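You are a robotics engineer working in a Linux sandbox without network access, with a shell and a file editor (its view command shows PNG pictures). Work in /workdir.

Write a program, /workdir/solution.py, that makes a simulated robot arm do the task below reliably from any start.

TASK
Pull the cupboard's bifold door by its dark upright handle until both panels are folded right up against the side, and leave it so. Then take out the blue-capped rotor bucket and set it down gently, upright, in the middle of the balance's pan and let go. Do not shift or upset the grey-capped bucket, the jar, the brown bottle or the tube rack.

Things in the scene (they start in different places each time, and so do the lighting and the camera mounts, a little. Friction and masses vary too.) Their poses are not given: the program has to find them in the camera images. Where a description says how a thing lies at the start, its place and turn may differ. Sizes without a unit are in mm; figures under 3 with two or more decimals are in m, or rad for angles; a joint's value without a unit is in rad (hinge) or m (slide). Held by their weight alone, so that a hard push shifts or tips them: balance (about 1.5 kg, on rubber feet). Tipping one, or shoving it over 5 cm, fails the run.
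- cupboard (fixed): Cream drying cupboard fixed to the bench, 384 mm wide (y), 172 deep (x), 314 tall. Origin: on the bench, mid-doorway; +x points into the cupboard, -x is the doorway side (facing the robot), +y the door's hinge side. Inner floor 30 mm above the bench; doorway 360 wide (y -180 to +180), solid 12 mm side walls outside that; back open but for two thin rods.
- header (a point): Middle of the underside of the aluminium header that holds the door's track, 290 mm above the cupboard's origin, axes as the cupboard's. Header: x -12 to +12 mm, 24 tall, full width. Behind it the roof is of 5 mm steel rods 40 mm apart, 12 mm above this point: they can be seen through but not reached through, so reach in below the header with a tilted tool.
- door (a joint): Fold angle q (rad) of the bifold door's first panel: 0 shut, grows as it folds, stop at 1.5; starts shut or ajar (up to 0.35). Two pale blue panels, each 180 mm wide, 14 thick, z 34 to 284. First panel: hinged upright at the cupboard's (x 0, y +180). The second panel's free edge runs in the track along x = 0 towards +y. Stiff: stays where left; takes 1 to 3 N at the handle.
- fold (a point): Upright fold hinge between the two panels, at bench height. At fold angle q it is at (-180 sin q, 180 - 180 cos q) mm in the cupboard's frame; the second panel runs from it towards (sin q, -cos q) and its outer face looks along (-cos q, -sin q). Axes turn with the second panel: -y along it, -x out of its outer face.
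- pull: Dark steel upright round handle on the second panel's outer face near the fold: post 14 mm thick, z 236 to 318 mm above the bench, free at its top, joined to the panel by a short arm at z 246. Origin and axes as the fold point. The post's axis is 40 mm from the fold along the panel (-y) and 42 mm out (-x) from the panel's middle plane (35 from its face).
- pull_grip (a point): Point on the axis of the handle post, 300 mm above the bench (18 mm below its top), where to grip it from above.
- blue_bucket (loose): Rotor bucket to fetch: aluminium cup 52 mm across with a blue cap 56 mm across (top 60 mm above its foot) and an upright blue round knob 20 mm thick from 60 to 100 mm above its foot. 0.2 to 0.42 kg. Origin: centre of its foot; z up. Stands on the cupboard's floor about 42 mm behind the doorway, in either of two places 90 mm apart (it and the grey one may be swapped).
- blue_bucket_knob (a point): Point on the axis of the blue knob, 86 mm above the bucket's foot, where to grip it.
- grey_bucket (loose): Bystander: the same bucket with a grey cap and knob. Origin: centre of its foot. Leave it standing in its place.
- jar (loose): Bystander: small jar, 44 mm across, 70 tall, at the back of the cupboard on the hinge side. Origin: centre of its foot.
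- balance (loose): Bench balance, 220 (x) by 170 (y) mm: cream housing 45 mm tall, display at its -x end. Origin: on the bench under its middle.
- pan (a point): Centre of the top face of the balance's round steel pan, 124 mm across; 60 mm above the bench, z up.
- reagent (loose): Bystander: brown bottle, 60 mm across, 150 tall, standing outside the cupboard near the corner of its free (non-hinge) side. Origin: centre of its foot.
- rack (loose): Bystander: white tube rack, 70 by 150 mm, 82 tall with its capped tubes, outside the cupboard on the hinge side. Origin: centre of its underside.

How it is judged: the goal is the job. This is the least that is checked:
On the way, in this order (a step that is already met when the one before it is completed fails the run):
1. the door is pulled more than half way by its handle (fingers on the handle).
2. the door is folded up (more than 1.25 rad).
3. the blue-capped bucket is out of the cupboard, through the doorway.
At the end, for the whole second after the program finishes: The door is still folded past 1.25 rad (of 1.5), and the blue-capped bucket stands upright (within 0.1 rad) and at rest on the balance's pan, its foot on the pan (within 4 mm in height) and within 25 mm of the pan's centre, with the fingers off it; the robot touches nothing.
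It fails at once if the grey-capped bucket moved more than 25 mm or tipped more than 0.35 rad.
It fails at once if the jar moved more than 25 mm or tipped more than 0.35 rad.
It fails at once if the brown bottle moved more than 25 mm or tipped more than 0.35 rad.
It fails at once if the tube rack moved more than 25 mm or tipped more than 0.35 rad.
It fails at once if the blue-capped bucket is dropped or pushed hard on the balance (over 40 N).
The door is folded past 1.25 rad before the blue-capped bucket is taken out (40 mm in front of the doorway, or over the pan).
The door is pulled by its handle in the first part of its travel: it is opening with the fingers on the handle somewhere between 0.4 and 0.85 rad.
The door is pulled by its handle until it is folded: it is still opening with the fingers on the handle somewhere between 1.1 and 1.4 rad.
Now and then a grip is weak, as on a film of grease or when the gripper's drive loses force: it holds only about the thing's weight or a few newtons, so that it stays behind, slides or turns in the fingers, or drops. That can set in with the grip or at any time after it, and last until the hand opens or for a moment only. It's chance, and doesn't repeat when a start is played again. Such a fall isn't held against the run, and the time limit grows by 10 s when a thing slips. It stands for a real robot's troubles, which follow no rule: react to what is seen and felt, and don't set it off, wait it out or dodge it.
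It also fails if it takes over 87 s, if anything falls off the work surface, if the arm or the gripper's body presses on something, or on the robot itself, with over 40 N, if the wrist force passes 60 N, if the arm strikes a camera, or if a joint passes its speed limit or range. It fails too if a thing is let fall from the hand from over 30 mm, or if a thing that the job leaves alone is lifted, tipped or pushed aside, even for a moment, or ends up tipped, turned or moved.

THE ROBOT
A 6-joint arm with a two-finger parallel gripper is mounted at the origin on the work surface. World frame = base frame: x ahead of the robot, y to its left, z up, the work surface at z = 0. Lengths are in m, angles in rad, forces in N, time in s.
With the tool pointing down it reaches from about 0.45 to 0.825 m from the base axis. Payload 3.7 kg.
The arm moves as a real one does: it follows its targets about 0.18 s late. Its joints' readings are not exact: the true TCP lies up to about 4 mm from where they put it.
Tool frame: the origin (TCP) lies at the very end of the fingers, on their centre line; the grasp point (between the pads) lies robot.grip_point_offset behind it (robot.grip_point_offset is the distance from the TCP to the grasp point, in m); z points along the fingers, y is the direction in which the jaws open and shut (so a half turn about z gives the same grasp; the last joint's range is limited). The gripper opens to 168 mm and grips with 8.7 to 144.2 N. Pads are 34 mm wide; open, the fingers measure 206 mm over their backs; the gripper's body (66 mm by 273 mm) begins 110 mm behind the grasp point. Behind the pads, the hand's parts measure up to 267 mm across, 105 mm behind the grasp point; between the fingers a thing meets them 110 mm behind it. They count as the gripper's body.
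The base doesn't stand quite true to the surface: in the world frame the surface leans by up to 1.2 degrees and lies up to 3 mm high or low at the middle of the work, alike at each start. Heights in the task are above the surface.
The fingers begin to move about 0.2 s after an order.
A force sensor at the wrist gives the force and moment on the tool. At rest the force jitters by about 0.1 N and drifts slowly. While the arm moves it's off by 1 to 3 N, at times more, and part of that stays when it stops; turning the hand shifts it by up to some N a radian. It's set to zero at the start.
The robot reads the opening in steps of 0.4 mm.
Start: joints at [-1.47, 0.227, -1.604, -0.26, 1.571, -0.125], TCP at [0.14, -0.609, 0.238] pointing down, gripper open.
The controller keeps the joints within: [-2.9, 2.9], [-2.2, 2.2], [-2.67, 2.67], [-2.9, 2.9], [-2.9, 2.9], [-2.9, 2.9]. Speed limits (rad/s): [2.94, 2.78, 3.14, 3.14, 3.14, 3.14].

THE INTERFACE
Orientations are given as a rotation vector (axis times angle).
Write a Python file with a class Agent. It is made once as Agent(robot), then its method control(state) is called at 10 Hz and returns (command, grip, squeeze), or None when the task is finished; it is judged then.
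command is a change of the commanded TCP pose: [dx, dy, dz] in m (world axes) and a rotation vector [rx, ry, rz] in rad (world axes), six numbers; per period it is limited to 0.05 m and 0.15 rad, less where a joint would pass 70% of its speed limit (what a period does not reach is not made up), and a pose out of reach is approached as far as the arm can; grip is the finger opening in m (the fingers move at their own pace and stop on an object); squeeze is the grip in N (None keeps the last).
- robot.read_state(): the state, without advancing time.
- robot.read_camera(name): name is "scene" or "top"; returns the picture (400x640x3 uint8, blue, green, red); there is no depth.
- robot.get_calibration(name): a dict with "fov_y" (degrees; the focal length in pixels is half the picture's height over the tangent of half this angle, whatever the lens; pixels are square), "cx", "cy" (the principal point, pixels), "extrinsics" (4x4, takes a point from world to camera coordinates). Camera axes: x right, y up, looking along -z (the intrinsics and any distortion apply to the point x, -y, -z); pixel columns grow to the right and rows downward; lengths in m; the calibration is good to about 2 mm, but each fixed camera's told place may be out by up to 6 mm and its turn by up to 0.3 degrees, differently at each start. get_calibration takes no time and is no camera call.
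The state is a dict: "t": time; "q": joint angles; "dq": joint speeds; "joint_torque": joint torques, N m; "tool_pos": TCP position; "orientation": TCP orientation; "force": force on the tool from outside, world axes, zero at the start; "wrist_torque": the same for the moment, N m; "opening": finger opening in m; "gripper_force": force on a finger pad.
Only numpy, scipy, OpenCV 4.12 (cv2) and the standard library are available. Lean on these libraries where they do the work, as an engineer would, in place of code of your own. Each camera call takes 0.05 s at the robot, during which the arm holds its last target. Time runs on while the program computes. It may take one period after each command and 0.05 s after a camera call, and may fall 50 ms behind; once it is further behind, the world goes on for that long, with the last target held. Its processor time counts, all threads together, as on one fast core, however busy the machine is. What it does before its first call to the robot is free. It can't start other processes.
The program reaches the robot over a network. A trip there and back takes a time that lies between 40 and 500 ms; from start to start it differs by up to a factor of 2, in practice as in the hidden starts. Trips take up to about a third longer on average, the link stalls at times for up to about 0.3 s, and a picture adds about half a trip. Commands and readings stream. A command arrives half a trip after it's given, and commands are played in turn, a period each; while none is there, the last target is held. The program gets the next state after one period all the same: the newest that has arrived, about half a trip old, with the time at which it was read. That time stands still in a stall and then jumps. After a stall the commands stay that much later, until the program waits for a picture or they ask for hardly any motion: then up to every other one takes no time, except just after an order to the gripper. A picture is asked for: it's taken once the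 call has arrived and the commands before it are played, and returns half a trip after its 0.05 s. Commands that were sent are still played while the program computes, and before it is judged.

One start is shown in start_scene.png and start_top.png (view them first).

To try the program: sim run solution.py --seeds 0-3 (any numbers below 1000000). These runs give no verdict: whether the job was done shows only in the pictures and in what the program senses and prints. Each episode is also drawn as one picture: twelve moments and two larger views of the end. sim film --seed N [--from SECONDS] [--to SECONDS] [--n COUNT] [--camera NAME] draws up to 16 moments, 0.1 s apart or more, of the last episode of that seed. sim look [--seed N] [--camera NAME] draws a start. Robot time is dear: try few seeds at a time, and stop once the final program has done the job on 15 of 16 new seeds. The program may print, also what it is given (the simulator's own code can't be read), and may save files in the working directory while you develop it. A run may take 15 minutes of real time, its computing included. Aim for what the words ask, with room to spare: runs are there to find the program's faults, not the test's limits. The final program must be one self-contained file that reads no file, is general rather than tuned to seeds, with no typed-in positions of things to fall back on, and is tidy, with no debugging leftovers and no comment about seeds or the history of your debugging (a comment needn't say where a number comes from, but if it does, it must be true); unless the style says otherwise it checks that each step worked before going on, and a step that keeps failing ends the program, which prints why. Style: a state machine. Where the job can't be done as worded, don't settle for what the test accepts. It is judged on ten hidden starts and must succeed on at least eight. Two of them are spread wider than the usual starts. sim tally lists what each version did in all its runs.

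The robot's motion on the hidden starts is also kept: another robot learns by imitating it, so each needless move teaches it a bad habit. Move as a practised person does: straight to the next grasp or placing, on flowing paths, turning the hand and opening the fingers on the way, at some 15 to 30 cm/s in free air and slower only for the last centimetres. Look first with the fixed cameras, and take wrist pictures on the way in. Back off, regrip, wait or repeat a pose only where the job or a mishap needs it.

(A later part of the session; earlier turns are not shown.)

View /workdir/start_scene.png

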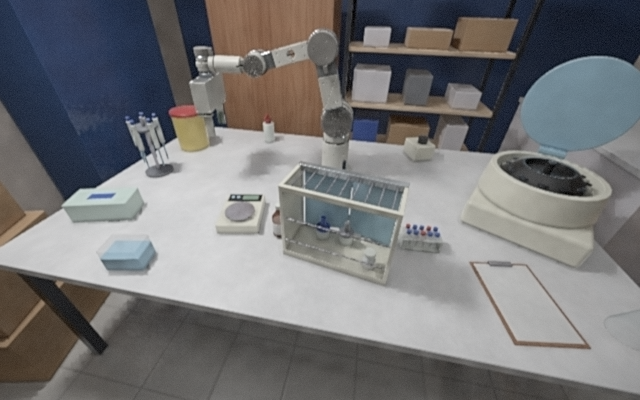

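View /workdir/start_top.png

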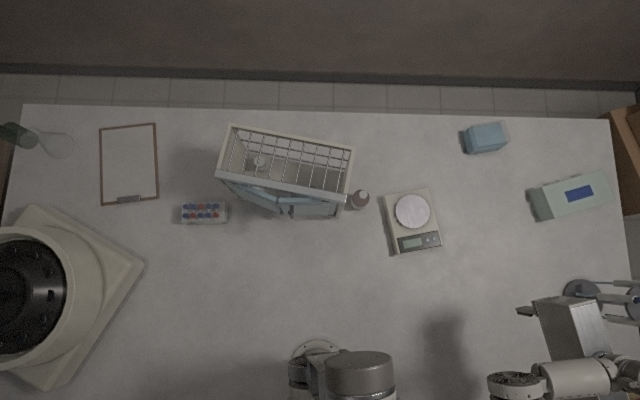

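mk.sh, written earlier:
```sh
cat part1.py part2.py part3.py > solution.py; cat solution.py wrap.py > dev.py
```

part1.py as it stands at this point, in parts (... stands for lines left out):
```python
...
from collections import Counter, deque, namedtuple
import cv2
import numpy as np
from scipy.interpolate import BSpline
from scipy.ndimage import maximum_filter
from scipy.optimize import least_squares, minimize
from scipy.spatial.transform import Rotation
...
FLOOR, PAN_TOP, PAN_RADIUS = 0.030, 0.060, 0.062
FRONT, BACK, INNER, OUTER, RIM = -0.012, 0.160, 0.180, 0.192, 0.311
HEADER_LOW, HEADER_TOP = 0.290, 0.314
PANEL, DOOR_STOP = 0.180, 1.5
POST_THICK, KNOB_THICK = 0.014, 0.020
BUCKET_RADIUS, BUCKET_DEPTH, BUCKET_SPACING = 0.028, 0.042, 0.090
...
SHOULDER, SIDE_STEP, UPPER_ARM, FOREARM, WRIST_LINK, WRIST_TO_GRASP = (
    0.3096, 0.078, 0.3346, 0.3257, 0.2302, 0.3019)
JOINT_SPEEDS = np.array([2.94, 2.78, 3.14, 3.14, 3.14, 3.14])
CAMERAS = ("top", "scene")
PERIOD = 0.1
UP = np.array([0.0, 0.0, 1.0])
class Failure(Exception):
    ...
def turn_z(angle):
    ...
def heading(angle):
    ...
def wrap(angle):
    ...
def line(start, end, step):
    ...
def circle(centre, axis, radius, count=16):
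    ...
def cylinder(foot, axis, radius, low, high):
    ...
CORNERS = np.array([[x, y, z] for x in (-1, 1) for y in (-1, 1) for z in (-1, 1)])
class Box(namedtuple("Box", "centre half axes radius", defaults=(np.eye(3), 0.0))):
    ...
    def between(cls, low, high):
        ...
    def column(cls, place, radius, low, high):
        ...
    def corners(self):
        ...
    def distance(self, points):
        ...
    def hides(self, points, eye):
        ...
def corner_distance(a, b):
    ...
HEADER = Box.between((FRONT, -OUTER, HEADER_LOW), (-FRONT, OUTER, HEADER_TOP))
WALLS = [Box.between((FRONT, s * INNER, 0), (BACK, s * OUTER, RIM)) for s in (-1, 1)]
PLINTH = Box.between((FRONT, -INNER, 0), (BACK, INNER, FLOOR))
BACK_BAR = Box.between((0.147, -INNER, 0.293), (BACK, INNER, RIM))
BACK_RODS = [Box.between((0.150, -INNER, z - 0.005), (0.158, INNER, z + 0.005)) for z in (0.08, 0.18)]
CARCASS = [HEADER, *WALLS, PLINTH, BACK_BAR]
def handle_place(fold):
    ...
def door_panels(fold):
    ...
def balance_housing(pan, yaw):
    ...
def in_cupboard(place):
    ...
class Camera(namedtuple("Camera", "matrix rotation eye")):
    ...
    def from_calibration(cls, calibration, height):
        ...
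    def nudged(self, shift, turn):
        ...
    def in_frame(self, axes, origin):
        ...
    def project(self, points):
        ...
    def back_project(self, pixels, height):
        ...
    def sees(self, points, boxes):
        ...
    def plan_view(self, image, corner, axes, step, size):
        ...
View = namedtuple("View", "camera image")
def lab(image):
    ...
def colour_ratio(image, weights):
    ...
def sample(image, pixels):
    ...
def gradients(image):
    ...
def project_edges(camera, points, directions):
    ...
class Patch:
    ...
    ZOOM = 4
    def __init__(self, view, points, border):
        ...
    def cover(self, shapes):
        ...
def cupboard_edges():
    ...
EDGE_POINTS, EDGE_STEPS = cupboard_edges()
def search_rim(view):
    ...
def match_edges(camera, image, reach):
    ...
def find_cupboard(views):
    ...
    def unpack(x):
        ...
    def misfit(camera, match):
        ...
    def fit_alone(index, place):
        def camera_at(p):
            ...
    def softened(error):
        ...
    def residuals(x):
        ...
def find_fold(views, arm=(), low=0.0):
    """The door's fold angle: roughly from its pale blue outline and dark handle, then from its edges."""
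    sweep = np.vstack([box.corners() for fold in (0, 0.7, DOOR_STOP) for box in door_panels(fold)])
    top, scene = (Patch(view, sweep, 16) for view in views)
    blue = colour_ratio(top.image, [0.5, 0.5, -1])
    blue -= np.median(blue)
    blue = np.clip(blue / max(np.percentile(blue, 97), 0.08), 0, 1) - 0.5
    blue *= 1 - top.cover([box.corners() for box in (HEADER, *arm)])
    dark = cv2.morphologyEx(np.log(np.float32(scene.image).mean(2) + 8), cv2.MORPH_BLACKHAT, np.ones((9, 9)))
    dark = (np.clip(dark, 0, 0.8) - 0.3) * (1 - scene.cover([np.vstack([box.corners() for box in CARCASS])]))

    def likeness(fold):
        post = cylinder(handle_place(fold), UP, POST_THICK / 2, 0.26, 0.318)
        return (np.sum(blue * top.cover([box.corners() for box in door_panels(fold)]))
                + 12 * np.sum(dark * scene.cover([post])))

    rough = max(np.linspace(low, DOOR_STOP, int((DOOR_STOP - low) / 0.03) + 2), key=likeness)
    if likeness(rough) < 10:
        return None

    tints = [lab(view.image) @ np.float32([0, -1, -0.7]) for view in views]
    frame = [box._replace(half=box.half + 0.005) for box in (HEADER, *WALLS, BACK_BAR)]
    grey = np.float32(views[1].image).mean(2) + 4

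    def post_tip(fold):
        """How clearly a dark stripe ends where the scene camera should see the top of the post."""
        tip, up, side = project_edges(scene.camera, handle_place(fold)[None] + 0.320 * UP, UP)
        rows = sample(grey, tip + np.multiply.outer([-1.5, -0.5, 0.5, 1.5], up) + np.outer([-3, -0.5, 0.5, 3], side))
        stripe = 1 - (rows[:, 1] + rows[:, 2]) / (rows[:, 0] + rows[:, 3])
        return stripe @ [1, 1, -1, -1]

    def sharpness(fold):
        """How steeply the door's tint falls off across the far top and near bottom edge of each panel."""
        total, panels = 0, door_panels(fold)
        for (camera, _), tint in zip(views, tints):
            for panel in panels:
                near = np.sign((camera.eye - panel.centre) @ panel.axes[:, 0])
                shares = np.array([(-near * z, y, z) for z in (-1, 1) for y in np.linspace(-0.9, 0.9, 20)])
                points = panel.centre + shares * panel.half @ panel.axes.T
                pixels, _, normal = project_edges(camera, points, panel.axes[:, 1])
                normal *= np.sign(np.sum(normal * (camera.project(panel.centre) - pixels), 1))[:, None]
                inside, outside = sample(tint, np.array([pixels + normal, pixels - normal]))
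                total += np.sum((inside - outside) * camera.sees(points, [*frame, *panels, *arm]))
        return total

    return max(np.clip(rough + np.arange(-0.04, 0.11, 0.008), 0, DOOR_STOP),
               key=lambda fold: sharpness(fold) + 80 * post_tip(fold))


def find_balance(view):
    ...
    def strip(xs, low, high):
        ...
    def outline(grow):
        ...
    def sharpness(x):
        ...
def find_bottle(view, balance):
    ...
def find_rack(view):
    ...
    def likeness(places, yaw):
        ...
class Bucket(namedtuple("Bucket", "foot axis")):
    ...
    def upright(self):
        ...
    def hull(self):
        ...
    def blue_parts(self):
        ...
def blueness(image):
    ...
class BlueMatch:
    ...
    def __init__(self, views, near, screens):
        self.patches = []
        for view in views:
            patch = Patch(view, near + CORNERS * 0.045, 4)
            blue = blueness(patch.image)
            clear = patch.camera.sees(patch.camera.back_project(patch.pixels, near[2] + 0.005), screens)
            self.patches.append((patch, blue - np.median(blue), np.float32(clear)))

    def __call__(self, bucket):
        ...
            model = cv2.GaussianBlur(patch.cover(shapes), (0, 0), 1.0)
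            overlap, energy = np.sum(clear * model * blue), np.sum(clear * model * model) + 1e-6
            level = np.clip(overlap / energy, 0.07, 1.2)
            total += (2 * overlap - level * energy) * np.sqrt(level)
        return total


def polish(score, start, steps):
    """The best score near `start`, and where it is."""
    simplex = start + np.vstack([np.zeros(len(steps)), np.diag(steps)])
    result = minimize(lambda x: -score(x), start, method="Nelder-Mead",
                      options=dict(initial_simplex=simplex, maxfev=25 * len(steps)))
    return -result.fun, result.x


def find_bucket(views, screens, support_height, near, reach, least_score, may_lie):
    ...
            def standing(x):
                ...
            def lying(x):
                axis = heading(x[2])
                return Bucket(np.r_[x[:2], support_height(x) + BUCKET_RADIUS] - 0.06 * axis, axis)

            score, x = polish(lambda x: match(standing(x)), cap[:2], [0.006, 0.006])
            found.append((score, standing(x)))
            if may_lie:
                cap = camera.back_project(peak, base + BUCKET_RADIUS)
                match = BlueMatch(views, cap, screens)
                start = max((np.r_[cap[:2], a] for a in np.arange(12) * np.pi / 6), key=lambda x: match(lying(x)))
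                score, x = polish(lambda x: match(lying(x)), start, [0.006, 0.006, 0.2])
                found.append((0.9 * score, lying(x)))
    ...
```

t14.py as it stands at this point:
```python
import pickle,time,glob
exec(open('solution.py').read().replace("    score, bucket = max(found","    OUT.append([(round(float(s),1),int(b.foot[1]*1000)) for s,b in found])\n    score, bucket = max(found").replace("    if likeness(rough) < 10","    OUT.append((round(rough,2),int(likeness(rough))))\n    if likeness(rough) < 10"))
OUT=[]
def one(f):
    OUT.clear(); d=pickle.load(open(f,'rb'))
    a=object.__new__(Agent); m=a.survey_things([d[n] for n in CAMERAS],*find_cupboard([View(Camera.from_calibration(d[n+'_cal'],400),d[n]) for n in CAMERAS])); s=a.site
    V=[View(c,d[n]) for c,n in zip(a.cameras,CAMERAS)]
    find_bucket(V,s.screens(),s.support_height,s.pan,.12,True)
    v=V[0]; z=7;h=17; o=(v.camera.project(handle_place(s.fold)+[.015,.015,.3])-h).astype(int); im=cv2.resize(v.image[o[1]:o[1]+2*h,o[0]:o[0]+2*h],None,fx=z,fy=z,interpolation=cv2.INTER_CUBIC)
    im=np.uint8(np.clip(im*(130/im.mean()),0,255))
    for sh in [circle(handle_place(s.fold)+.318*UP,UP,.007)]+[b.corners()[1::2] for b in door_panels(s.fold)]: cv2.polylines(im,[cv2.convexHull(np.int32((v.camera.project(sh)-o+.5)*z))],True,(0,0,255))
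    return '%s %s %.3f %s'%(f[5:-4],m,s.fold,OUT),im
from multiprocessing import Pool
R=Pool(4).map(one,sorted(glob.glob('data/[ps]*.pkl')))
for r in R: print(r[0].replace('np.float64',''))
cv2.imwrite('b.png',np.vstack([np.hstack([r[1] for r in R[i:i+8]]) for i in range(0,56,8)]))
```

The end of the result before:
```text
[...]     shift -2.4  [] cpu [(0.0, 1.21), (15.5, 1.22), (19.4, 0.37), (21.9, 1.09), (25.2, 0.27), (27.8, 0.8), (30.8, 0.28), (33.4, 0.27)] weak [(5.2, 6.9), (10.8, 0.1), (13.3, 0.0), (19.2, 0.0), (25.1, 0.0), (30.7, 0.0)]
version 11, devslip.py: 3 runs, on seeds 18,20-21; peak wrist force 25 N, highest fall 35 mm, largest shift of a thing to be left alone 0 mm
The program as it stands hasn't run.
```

```bash
cd /workdir && cat t13.py; python3 - <<'E'
import pickle,numpy as np,cv2
rows=[]
for i in ['61330','19163']:
    log,pics=pickle.load(open('logs/%s.pkl'%i,'rb')); print([(round(p[0],1),p[1]) for p in pics])
    rows.append(np.hstack([cv2.resize(pics[2][2][130:370,180:480],(900,720),interpolation=cv2.INTER_CUBIC),cv2.resize(pics[3][2][140:340,200:450],(900,720),interpolation=cv2.INTER_CUBIC)]))
cv2.imwrite('d.png',np.vstack(rows))
E
```

View /workdir/d.png

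```text
import pickle,sys
exec(open('solution.py').read().replace("    score, bucket = max(found","    print([(round(float(s),1),'U' if b.upright else 'L',((b.foot-REF)*1000).round().tolist()) for s,b in found])\n    score, bucket = max(found"))
REF=np.zeros(3)
def load(n):
    log,pics=pickle.load(open('logs/%s.pkl'%n,'rb'))
    a=object.__new__(Agent); ims=[p[2] for p in pics[:2]]
    a.survey_things(ims,*find_cupboard([View(Camera.from_calibration(p[3],400),p[2]) for p in pics[:2]])); return a,log,pics
def crop(v,c,shapes,z=10,h=20):
    o=(v.camera.project(c)-h).astype(int); im=cv2.resize(v.image[o[1]:o[1]+2*h,o[0]:o[0]+2*h],None,fx=z,fy=z,interpolation=cv2.INTER_CUBIC)
    for s in shapes: cv2.polylines(im,[cv2.convexHull(np.int32((v.camera.project(s)-o+.5)*z))],True,(0,0,255))
    return im
if __name__=='__main__':
  rows=[]
  for n in sys.argv[1:]:
    a,log,pics=load(n); s=a.site; row=[]; REF=s.pan
    for c,p in zip(a.cameras,pics): row.append(crop(View(c,p[2]),handle_place(s.fold)+.3*UP,[cylinder(handle_place(s.fold),UP,.007,.236,.318)]+[b.corners() for b in door_panels(s.fold)]))
    s.fold=1.5; k=len(pics)-2
    for k in range(2,len(pics),2):
        a.pose=[l for l in log if l['t']<=pics[k][0]][-1]['pose']; V=[View(c,p[2]) for c,p in zip(a.cameras,pics[k:])]
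        b=a.look_for_bucket(V,s.pan,.12)
        if k==len(pics)-2:
            for v in V: row.append(crop(v,s.pan+.05*UP,Bucket(s.pan,UP).blue_parts()+[circle(s.pan,UP,.062)]))
            row.append(crop(View(v.camera,np.repeat(np.uint8(np.clip(blueness(v.image)*400+30,0,255))[...,None],3,2)),s.pan+.05*UP,Bucket(s.pan,UP).blue_parts()))
    rows.append(np.hstack(row))
  cv2.imwrite('a.png',np.vstack(rows))
[(0.0, 'top'), (0.0, 'scene'), (15.3, 'top'), (15.3, 'scene'), (18.9, 'top'), (18.9, 'scene'), (21.5, 'top'), (21.5, 'scene'), (24.8, 'top'), (24.8, 'scene'), (27.5, 'top'), (27.5, 'scene'), (30.9, 'top'), (30.9, 'scene'), (33.6, 'top'), (33.6, 'scene')]
[(0.0, 'top'), (0.0, 'scene'), (15.5, 'top'), (15.5, 'scene'), (19.4, 'top'), (19.4, 'scene'), (21.9, 'top'), (21.9, 'scene'), (25.2, 'top'), (25.2, 'scene'), (27.8, 'top'), (27.8, 'scene'), (30.8, 'top'), (30.8, 'scene'), (33.4, 'top'), (33.4, 'scene')]
```

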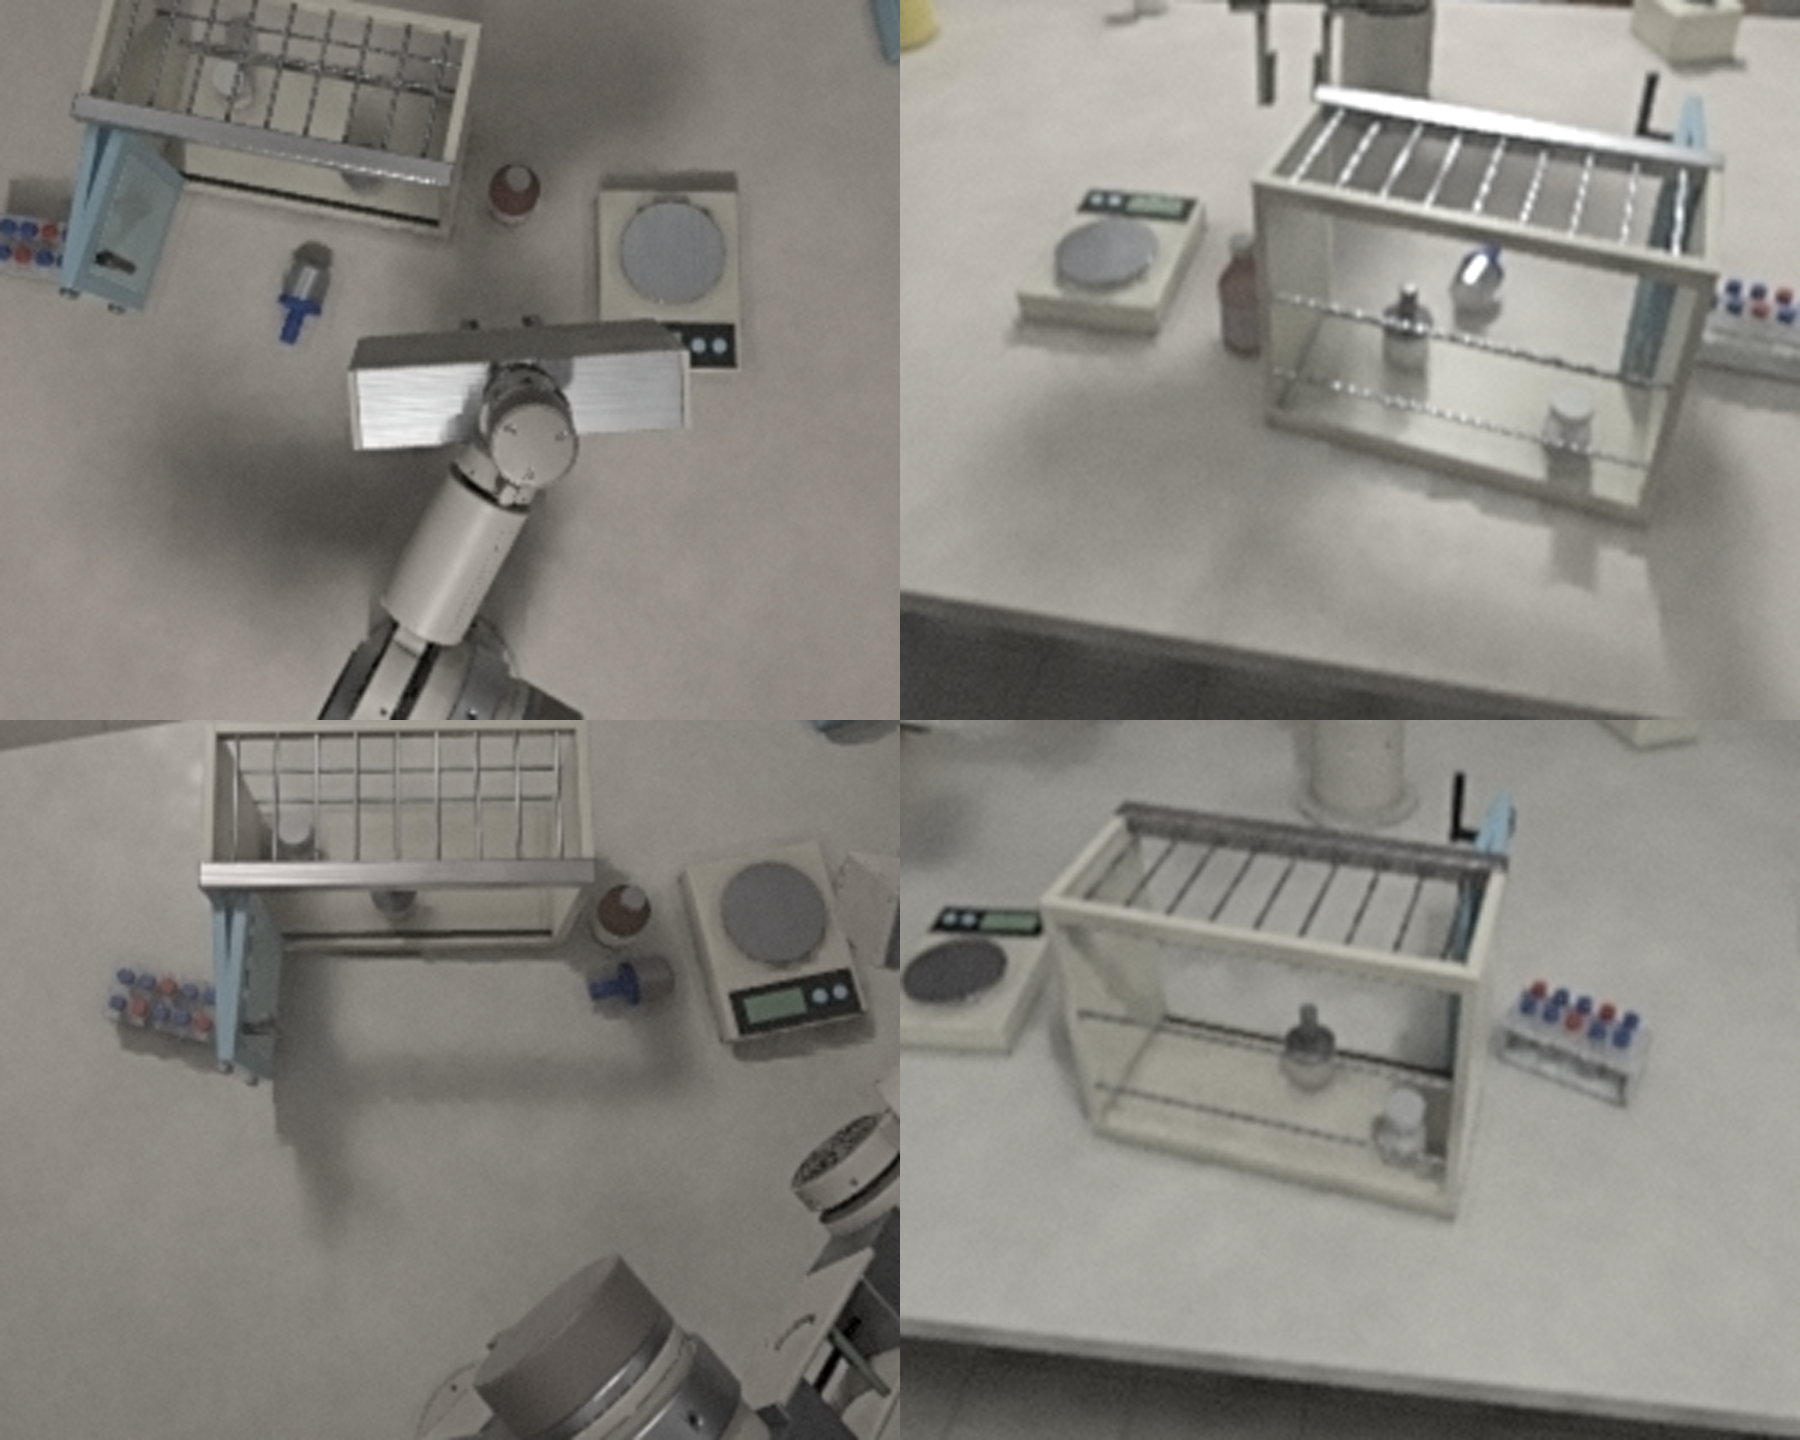

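```bash
cd /workdir && cat > t18.py <<'E'
import pickle,sys
exec(open('solution.py').read().replace("    score, bucket = max(found","    FOUND[:]=found; print([(round(float(s),1),'U' if b.upright else 'L',(b.foot*1000).round().tolist(),b.axis.round(2).tolist()) for s,b in found])\n    score, bucket = max(found"))
FOUND=[]
def load(n):
    log,pics=pickle.load(open('keep/%s.pkl'%n,'rb'))
    a=object.__new__(Agent); ims=[p[2] for p in pics[:2]]
    a.survey_things(ims,*find_cupboard([View(Camera.from_calibration(p[3],400),p[2]) for p in pics[:2]])); return a,log,pics
def crop(v,c,shapes,z=6,h=26):
    o=(v.camera.project(c)-h).astype(int); im=cv2.resize(v.image[o[1]:o[1]+2*h,o[0]:o[0]+2*h],None,fx=z,fy=z,interpolation=cv2.INTER_CUBIC)
    for s in shapes: cv2.polylines(im,[cv2.convexHull(np.int32((v.camera.project(s)-o+.5)*z))],True,(0,0,255))
    return im
if __name__=='__main__':
  rows=[]
  for n in sys.argv[1:]:
    n,k=n.split(':'); k=int(k)
    a,log,pics=load(n); s=a.site; s.fold=1.5; row=[]
    a.pose=[l for l in log if l['t']<pics[k][0]][-1]['pose']; V=[View(c,p[2]) for c,p in zip(a.cameras,pics[k:])]
    b=a.look_for_bucket(V,np.array([-.1,-.2,0]),.6,1)
    for up in (True,False):
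        c=max([f for f in FOUND if f[1].upright==up],key=lambda f:f[0])[1]
        for v in V: row.append(crop(v,b.foot+.05*b.axis,c.blue_parts()))
    for v in V: row.append(crop(View(v.camera,np.repeat(np.uint8(np.clip(blueness(v.image)*200+30,0,255))[...,None],3,2)),b.foot+.05*b.axis,[]))
    rows.append(np.hstack(row))
  cv2.imwrite('a.png',np.vstack(rows))
E
mkdir -p keep; cp logs/61330.pkl keep/a.pkl; cp logs/19163.pkl keep/b.pkl; cp logs/22632.pkl keep/c.pkl; cp logs/49412.pkl keep/d.pkl; python3 t18.py a:2 b:2 c:2 d:4
```

View /workdir/a.png

```text
[(21.7, 'U', [36.0, 13.0, 30.0], [0.0, 0.0, 1.0]), (21.7, 'U', [36.0, 13.0, 30.0], [0.0, 0.0, 1.0])]
[(22.1, 'U', [-146.0, -29.0, 0.0], [0.0, 0.0, 1.0]), (20.6, 'L', [-78.0, -30.0, 28.0], [-1.0, 0.07, 0.0]), (0.0, 'U', [45.0, -260.0, 0.0], [0.0, 0.0, 1.0]), (-0.0, 'L', [-20.0, -267.0, 28.0], [1.0, 0.09, 0.0]), (22.5, 'U', [-147.0, -30.0, 0.0], [0.0, 0.0, 1.0]), (15.8, 'L', [-222.0, -29.0, 28.0], [1.0, 0.05, 0.0])]
[(21.5, 'U', [42.0, -76.0, 30.0], [0.0, 0.0, 1.0]), (22.0, 'U', [42.0, -75.0, 30.0], [0.0, 0.0, 1.0])]
[(13.4, 'U', [-73.0, -254.0, 0.0], [0.0, 0.0, 1.0]), (12.7, 'L', [-54.0, -324.0, 28.0], [-0.21, 0.98, 0.0]), (-0.8, 'U', [-594.0, -467.0, 0.0], [0.0, 0.0, 1.0]), (-0.4, 'L', [-633.0, -422.0, 28.0], [0.48, -0.88, 0.0]), (0.7, 'U', [29.0, -411.0, 60.0], [0.0, 0.0, 1.0]), (2.8, 'L', [68.0, -369.0, 88.0], [-0.62, -0.78, 0.0])]
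[(14.2, 'U', [38.0, 16.0, 30.0], [0.0, 0.0, 1.0]), (14.3, 'U', [38.0, 16.0, 30.0], [0.0, 0.0, 1.0]), (-0.3, 'U', [26.0, -79.0, 30.0], [0.0, 0.0, 1.0])]
[(57.6, 'U', [-100.0, -48.0, 0.0], [0.0, 0.0, 1.0]), (31.8, 'L', [-35.0, -51.0, 28.0], [-1.0, 0.05, 0.0]), (0.7, 'U', [-12.0, -399.0, 60.0], [0.0, 0.0, 1.0]), (1.0, 'L', [27.0, -368.0, 88.0], [-0.84, -0.55, 0.0]), (57.7, 'U', [-99.0, -48.0, 0.0], [0.0, 0.0, 1.0]), (34.7, 'L', [-164.0, -68.0, 28.0], [0.94, 0.34, 0.0]), (3.4, 'U', [-12.0, -398.0, 60.0], [0.0, 0.0, 1.0]), (0.5, 'L', [25.0, -380.0, 88.0], [-0.88, -0.47, 0.0])]
[(18.1, 'U', [44.0, 11.0, 30.0], [0.0, 0.0, 1.0]), (17.6, 'U', [45.0, 11.0, 30.0], [0.0, 0.0, 1.0])]
[(35.5, 'U', [19.0, -5.0, 30.0], [0.0, 0.0, 1.0]), (23.4, 'L', [-33.0, -49.0, 58.0], [0.66, 0.75, 0.0]), (0.0, 'U', [-542.0, -25.0, 0.0], [0.0, 0.0, 1.0]), (0.0, 'L', [-544.0, -72.0, 28.0], [-0.08, 1.0, 0.0]), (35.5, 'U', [19.0, -5.0, 30.0], [0.0, 0.0, 1.0]), (19.7, 'L', [-71.0, -15.0, 58.0], [0.99, 0.17, 0.0])]
```

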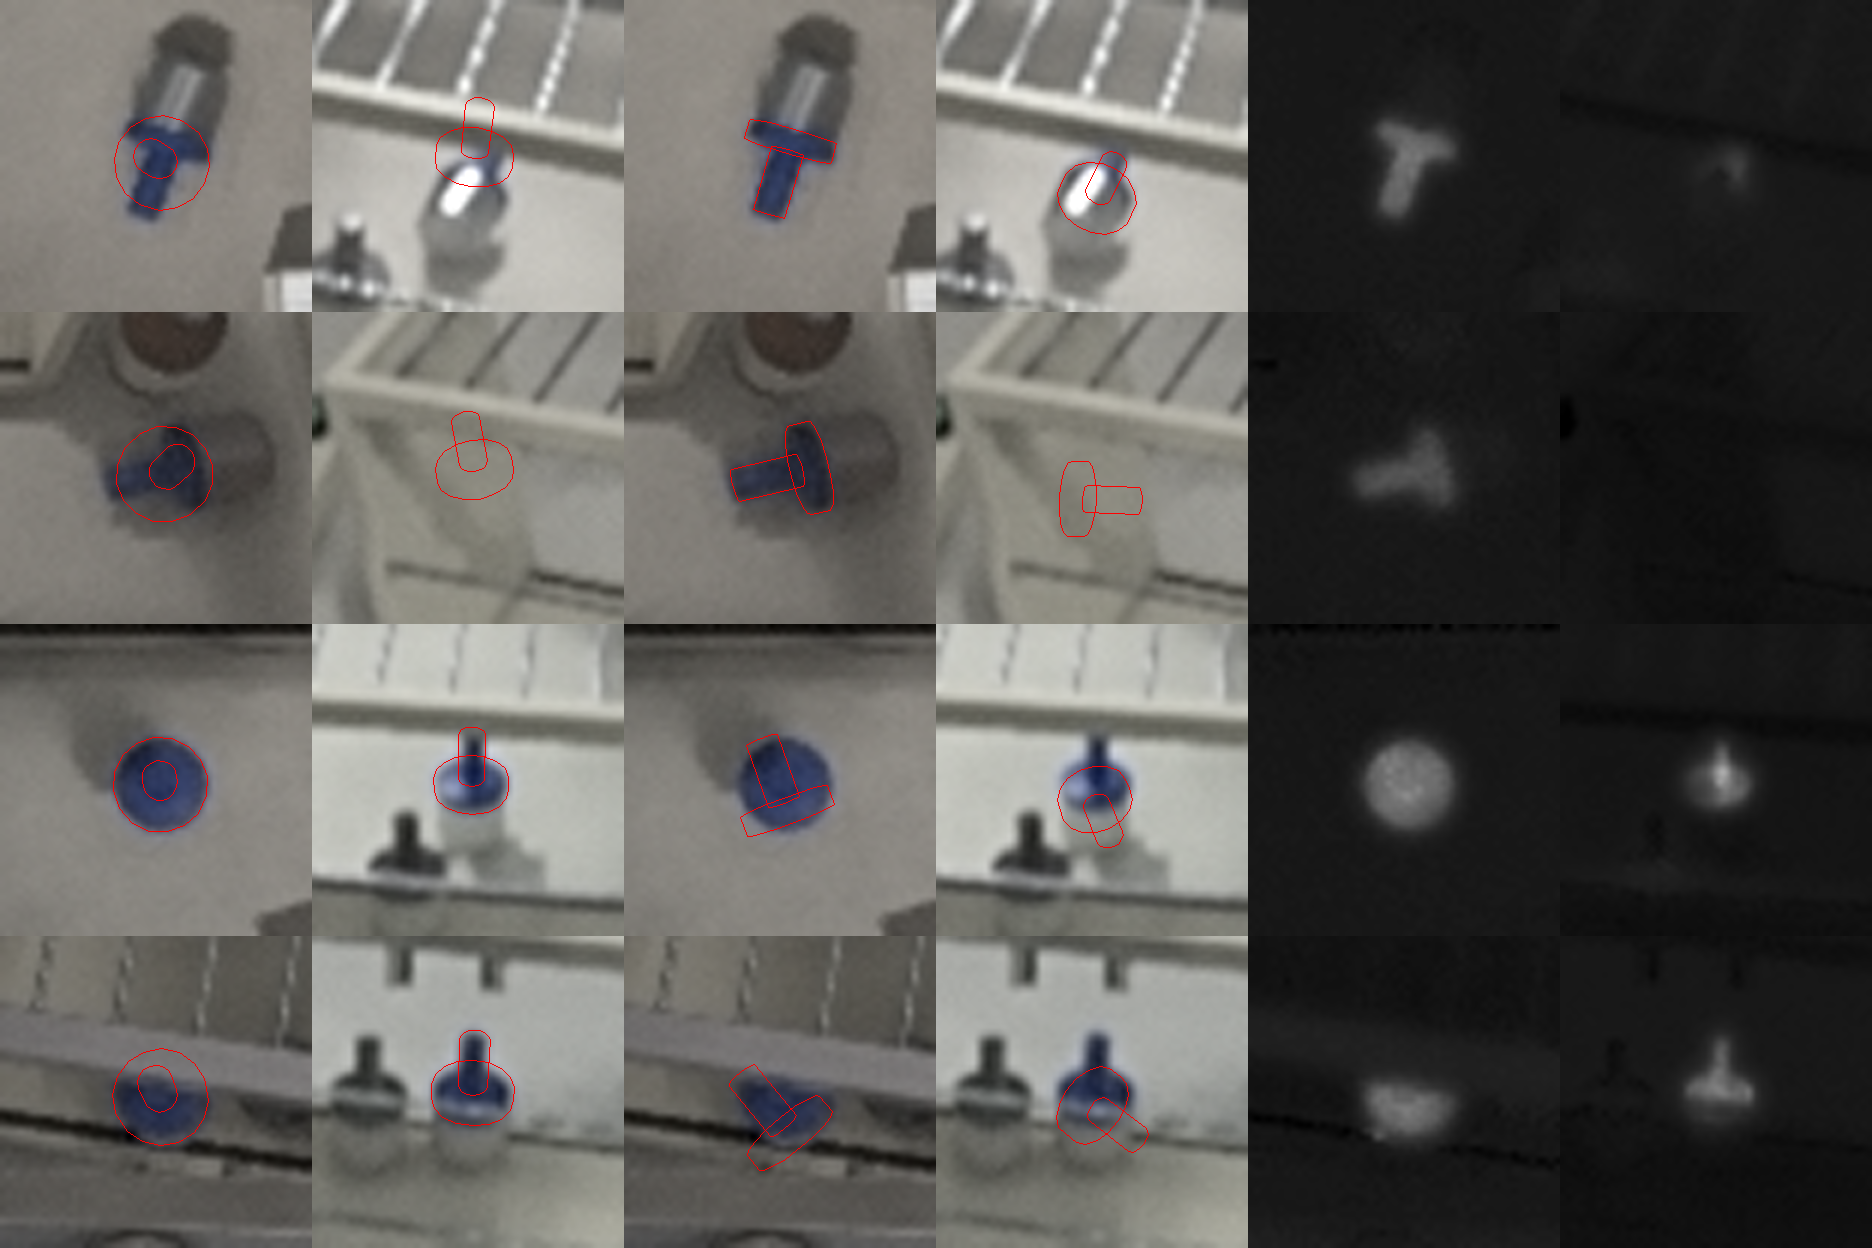

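```bash
cd /workdir && python3 - <<'E'
s=open('part1.py').read()
a=s.index("            self.patches.append((patch, blue"); b=s.index("def polish")
s=s[:a]+'''            blue -= np.median(blue)
            self.patches.append((patch, blue, np.float32(clear), max(np.max(blue * clear), 0.1)))

    def __call__(self, bucket):
        shapes, total = bucket.blue_parts(), 0.0
        for patch, blue, clear, peak in self.patches:
            model = patch.cover(shapes)
            if (patch.camera.eye - bucket.foot) @ bucket.axis < 0:
                model *= 1 - patch.cover([cylinder(bucket.foot, bucket.axis, 0.026, 0, 0.048)])
            model = cv2.GaussianBlur(model, (0, 0), 1.2)
            overlap, energy = np.sum(clear * model * blue), np.sum(clear * model * model) + 1e-6
            level = np.clip(overlap / energy, 0.07, 1.2)
            total += (2 * overlap - level * energy) * level / np.sqrt(peak)
        return total


'''+s[b:]
s=s.replace("found.append((0.9 * score, lying(x)))","found.append((score, lying(x)))")
open('part1.py','w').write(s)
E
sh mk.sh; python3 t18.py a:2 b:2 c:2 d:4 | cut -c1-420
cat > t19.py <<'E'
import glob,os
src=open('t18.py').read().split("if __name__")[0].replace("keep/%s","logs/%s").replace("; print([(round(float(s),1),'U'","; ([(round(float(s),1),'U'")
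exec(src)
def one(n):
    try: a,log,pics=load(n)
    except Exception as e: return n+' '+repr(e)
    first=max(f[0] for f in FOUND); s=a.site; s.fold=1.5
    if len(pics)<4: return n+' first %.1f'%first
    a.pose=log[-1]['pose']; V=[View(c,p[2]) for c,p in zip(a.cameras,pics[-2:])]
    b=a.look_for_bucket(V,s.pan,.12,-9)
    return n+' first %.1f '%first+str([(u,round(float(max([f[0] for f in FOUND if f[1].upright==u],default=0)),1)) for u in (True,False)])+(' off %s'%((b.foot-s.pan)*1e3).round() if b else '')
from multiprocessing import Pool
for r in Pool(4).map(one,[os.path.basename(f)[:-4] for f in glob.glob('logs/*.pkl')]): print(r)
E
OMP_NUM_THREADS=1 python3 t19.py; sed -i 's/s.pan,.12,True)/s.pan,.12,1.5,True)/' t14.py; OMP_NUM_THREADS=1 python3 t14.py
```

```text
[(16.7, 'U', [37.0, 13.0, 30.0], [0.0, 0.0, 1.0]), (16.7, 'U', [37.0, 13.0, 30.0], [0.0, 0.0, 1.0])]
[(16.2, 'U', [-146.0, -29.0, 0.0], [0.0, 0.0, 1.0]), (21.4, 'L', [-78.0, -34.0, 28.0], [-0.99, 0.13, 0.0]), (0.1, 'U', [46.0, -261.0, 0.0], [0.0, 0.0, 1.0]), (0.1, 'L', [80.0, -195.0, 28.0], [-0.36, -0.93, 0.0]), (16.5, 'U', [-146.0, -30.0, 0.0], [0.0, 0.0, 1.0]), (14.8, 'L', [-224.0, -29.0, 28.0], [1.0, 0.06, 0.0])]
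[(17.1, 'U', [45.0, -75.0, 30.0], [0.0, 0.0, 1.0]), (17.6, 'U', [45.0, -75.0, 30.0], [0.0, 0.0, 1.0])]
[(10.4, 'U', [-74.0, -254.0, 0.0], [0.0, 0.0, 1.0]), (12.7, 'L', [-55.0, -324.0, 28.0], [-0.2, 0.98, 0.0]), (-0.6, 'U', [-594.0, -467.0, 0.0], [0.0, 0.0, 1.0]), (-0.0, 'L', [-550.0, -440.0, 28.0], [-0.87, -0.5, 0.0]), (0.7, 'U', [29.0, -412.0, 60.0], [0.0, 0.0, 1.0]), (2.3, 'L', [-33.0, -395.0, 88.0], [0.92, -0.38, 0.0])]
[(10.5, 'U', [37.0, 16.0, 30.0], [0.0, 0.0, 1.0]), (10.5, 'U', [37.0, 16.0, 30.0], [0.0, 0.0, 1.0]), (-0.3, 'U', [25.0, -79.0, 30.0], [0.0, 0.0, 1.0])]
[(45.3, 'U', [-99.0, -48.0, 0.0], [0.0, 0.0, 1.0]), (35.2, 'L', [-34.0, -48.0, 28.0], [-1.0, 0.01, 0.0]), (0.7, 'U', [-12.0, -399.0, 60.0], [0.0, 0.0, 1.0]), (1.1, 'L', [-83.0, -377.0, 88.0], [0.87, -0.49, 0.0]), (45.3, 'U', [-99.0, -48.0, 0.0], [0.0, 0.0, 1.0]), (32.2, 'L', [-164.0, -65.0, 28.0], [0.96, 0.28, 0.0]), (3.0, 'U', [-13.0, -399.0, 60.0], [0.0, 0.0, 1.0]), (0.7, 'L', [-84.0, -380.0, 88.0], [0.88, -0.47, 0
[(15.5, 'U', [44.0, 11.0, 30.0], [0.0, 0.0, 1.0]), (15.0, 'U', [45.0, 11.0, 30.0], [0.0, 0.0, 1.0])]
[(28.4, 'U', [23.0, -5.0, 30.0], [0.0, 0.0, 1.0]), (25.7, 'L', [71.0, 3.0, 58.0], [-0.99, -0.14, 0.0]), (0.0, 'U', [-548.0, -23.0, 0.0], [0.0, 0.0, 1.0]), (0.0, 'L', [-550.0, -76.0, 28.0], [-0.05, 1.0, 0.0]), (28.5, 'U', [23.0, -5.0, 30.0], [0.0, 0.0, 1.0]), (9.7, 'L', [32.0, -5.0, 28.0], [-0.99, -0.1, 0.0])]
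37954 first 27.1 [(True, 38.8), (False, 29.2)] off [ 0. -2.  0.]
19163 first 17.6 [(True, 0.5), (False, 2.2)] off [-49.  48.  28.]
20028 first 7.8 [(True, 34.4), (False, 27.1)] off [ 3. -1.  0.]
11880 first 26.0
61330 first 16.7 [(True, 0.0), (False, 0.0)]
96285 first 17.9 [(True, 15.1), (False, 11.4)] off [ 3. -0.  0.]
49412 first 15.5 [(True, 11.7), (False, 11.0)] off [ 8. -0.  0.]
32349 first 18.8 [(True, 28.1), (False, 22.6)] off [-2.  0.  0.]
22632 first 10.5 [(True, 8.8), (False, 8.7)] off [-2. -0.  0.]
69550 first 9.9
94254 first 10.8 [(True, 21.7), (False, 17.8)] off [ 1. -0.  0.]
31917 first 20.0 [(True, 12.0), (False, 10.2)] off [2. 1. 0.]
22007 first 14.6 [(True, 13.1), (False, 11.3)] off [ 3. -2.  0.]
23654 first 9.8 [(True, 7.9), (False, 5.7)] off [3. 1. 0.]
71677 first 11.7 [(True, 17.7), (False, 16.6)] off [ 6. -1.  0.]
p00 None 0.283 [((0.24), 394), [(9.0, -75), (10.0, -75), (9.2, -75)], [(-0.8, -471), (0.6, -527)]]
p01 None 0.104 [((0.09), 781), [(26.2, 16)], []]
p02 None 0.222 [((0.12), 378), [(20.8, 14), (21.0, 14)], []]
p03 None 0.037 [((0.03), 706), [(17.2, -74), (0.2, 10)], [(0.3, -538), (1.0, -604), (0.6, -548), (3.4, -613)]]
p04 None 0.216 [((0.18), 707), [(11.9, -74), (12.3, -74)], [(0.1, -426), (1.3, -475), (-0.3, -423), (1.2, -354)]]
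p05 None 0.040 [((0.0), 794), [(28.4, -77), (-0.1, 7)], [(0.4, -404), (2.8, -476), (2.4, -411), (5.5, -474)]]
p06 None 0.342 [((0.29), 462), [(9.2, 11), (9.4, 11)], [(-2.4, -405), (0.1, -346), (-2.9, -409), (0.4, -462), (0.0, -554), (1.6, -360)]]
p07 None 0.305 [((0.26), 419), [(7.8, -76), (7.9, -76)], [(0.3, -431), (1.1, -437), (1.2, -438), (2.4, -362)]]
p08 None 0.144 [((0.09), 440), [(11.9, 12), (12.0, 12)], []]
p09 None 0.272 [((0.18), 527), [(23.7, 15), (0.0, 193), (23.8, 15)], []]
p10 None 0.187 [((0.15), 463), [(9.0, -77), (9.4, -77)], [(1.1, -354), (0.7, -404), (1.6, -358), (0.9, -338)]]
p11 None 0.032 [((0.0), 187), [(14.7, -73), (12.8, -73)], []]
p12 None 0.134 [((0.12), 593), [(32.5, 10), (32.4, 10)], []]
p13 None 0.067 [((0.06), 357), [(20.2, -78), (18.9, -78)], []]
p14 None 0.232 [((0.18), 490), [(21.0, 15), (21.3, 15)], [(-2.3, -420), (0.4, -379), (-0.7, -419), (1.1, -362)]]
p15 None 0.216 [((0.18), 493), [(13.1, -74), (13.2, -74)], []]
s01036 None 0.348 [((0.32), 506), [(33.0, 12), (33.2, 12)], []]
s06723 None 0.348 [((0.32), 421), [(26.1, 16), (-0.5, 170), (26.2, 16)], []]
s08554 None 0.000 [((0.0), 828), [(16.7, 16)], []]
s13466 None 0.032 [((0.0), 743), [(16.2, -76)], []]
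s14985 None 0.278 [((0.21), 524), [(21.5, 13), (21.6, 14)], []]
s16361 None 0.075 [((0.06), 487), [(10.9, -75), (4.6, -76), (10.5, -75)], [(0.4, -384), (1.9, -443)]]
s16503 None 0.275 [((0.24), 354), [(9.7, -74), (-0.5, 194), (9.8, -74)], []]
s16710 None 0.083 [((0.06), 817), [(18.5, 17)], []]
s16924 None 0.348 [((0.32), 452), [(21.8, 12), (-0.1, -79), (22.0, 13)], []]
s19163 None 0.230 [((0.21), 568), [(17.1, -75), (17.9, -75)], [(-1.0, -443), (1.3, -371), (-0.9, -394), (1.8, -388)]]
s22534 None 0.198 [((0.12), 501), [(-1.5, 138), (-1.2, 7), (7.1, -76)], []]
s22632 None 0.155 [((0.06), 353), [(9.9, 15), (9.9, 15), (-0.2, -75)], [(1.1, -398), (1.5, -383), (3.7, -399), (1.5, -381)]]
s23654 None 0.222 [((0.12), 471), [(9.5, -72), (9.6, -72)], []]
s26139 None 0.259 [((0.24), 406), [(18.5, 13), (18.6, 13)], []]
s27771 None 0.216 [((0.18), 463), [(5.8, -73), (-0.7, 130), (5.8, -72)], [(-0.4, -380), (0.5, -327)]]
s31917 None 0.016 [((0.0), 733), [(20.2, -72)], []]
s32349 None 0.254 [((0.21), 442), [(18.9, 13), (-0.1, -78), (19.0, 13)], [(1.3, -427), (2.1, -393), (-0.0, -522), (3.7, -497)]]
s35562 None 0.211 [((0.15), 334), [(12.2, -77), (-0.8, 19), (12.3, -77)], [(1.6, -418), (3.1, -484), (3.1, -416), (4.0, -485)]]
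s37954 None 0.083 [((0.06), 716), [(27.4, 13)], []]
s39724 None 0.321 [((0.26), 675), [(34.6, 15), (0.1, -59), (34.6, 15)], [(1.8, -312), (2.2, -296), (1.9, -318), (2.8, -382), (2.1, -317), (3.3, -385)]]
s40104 None 0.045 [((0.03), 750), [(24.9, -73)], [(-1.3, -341), (-0.1, -349)]]
s44084 None 0.045 [((0.03), 690), [(17.4, -73)], [(-0.8, -476), (0.7, -416), (-0.1, -479), (1.3, -419)]]
s48810 None 0.053 [((0.03), 732), [(21.4, 13), (21.7, 13), (0.1, -71)], [(1.6, -440), (2.0, -396)]]
s49412 None 0.235 [((0.15), 342), [(15.8, 11), (15.2, 11)], []]
s55927 None 0.219 [((0.15), 369), [(6.3, 17), (7.4, 17), (6.7, 17)], [(-1.7, -392), (0.1, -386)]]
s56415 None 0.275 [((0.24), 455), [(17.1, -78), (17.1, -78)], []]
s56803 None 0.254 [((0.21), 438), [(14.8, 10), (14.9, 10)], []]
s61330 None 0.342 [((0.29), 455), [(17.2, 13), (17.2, 13)], []]
s65390 None 0.104 [((0.0), 433), [(0.0, -9), (-0.0, 195), (9.3, -66)], [(0.7, -285), (0.6, -294)]]
s66503 None 0.190 [((0.12), 673), [(17.8, -74), (17.7, -73)], [(-2.6, -348), (-0.4, -325)]]
s67771 None 0.227 [((0.15), 355), [(12.4, 15), (-0.5, -68), (12.6, 15)], []]
s68983 None 0.326 [((0.29), 464), [(10.2, -77), (10.3, -77)], [(2.3, -392), (2.8, -456), (3.4, -393), (4.5, -457)]]
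s71677 None 0.211 [((0.15), 435), [(11.9, -72)], []]
s72659 None 0.053 [((0.03), 838), [(16.7, -76), (-0.9, 14)], []]
s83561 None 0.230 [((0.21), 368), [(18.5, -73), (17.9, -73)], []]
s87382 None 0.246 [((0.21), 635), [(16.2, -74), (16.2, -74)], []]
s94254 None 0.184 [((0.09), 338), [(10.6, 14), (10.7, 14)], [(-1.9, -438), (-0.4, -428), (-2.4, -440), (-0.5, -386)]]
s96285 None 0.139 [((0.06), 297), [(17.2, 15), (16.4, 15)], []]
s99522 None 0.232 [((0.18), 571), [(16.9, 14), (-0.4, -80), (16.9, 14)], []]
s99713 None 0.190 [((0.12), 559), [(17.7, 15), (17.8, 15)], []]
```

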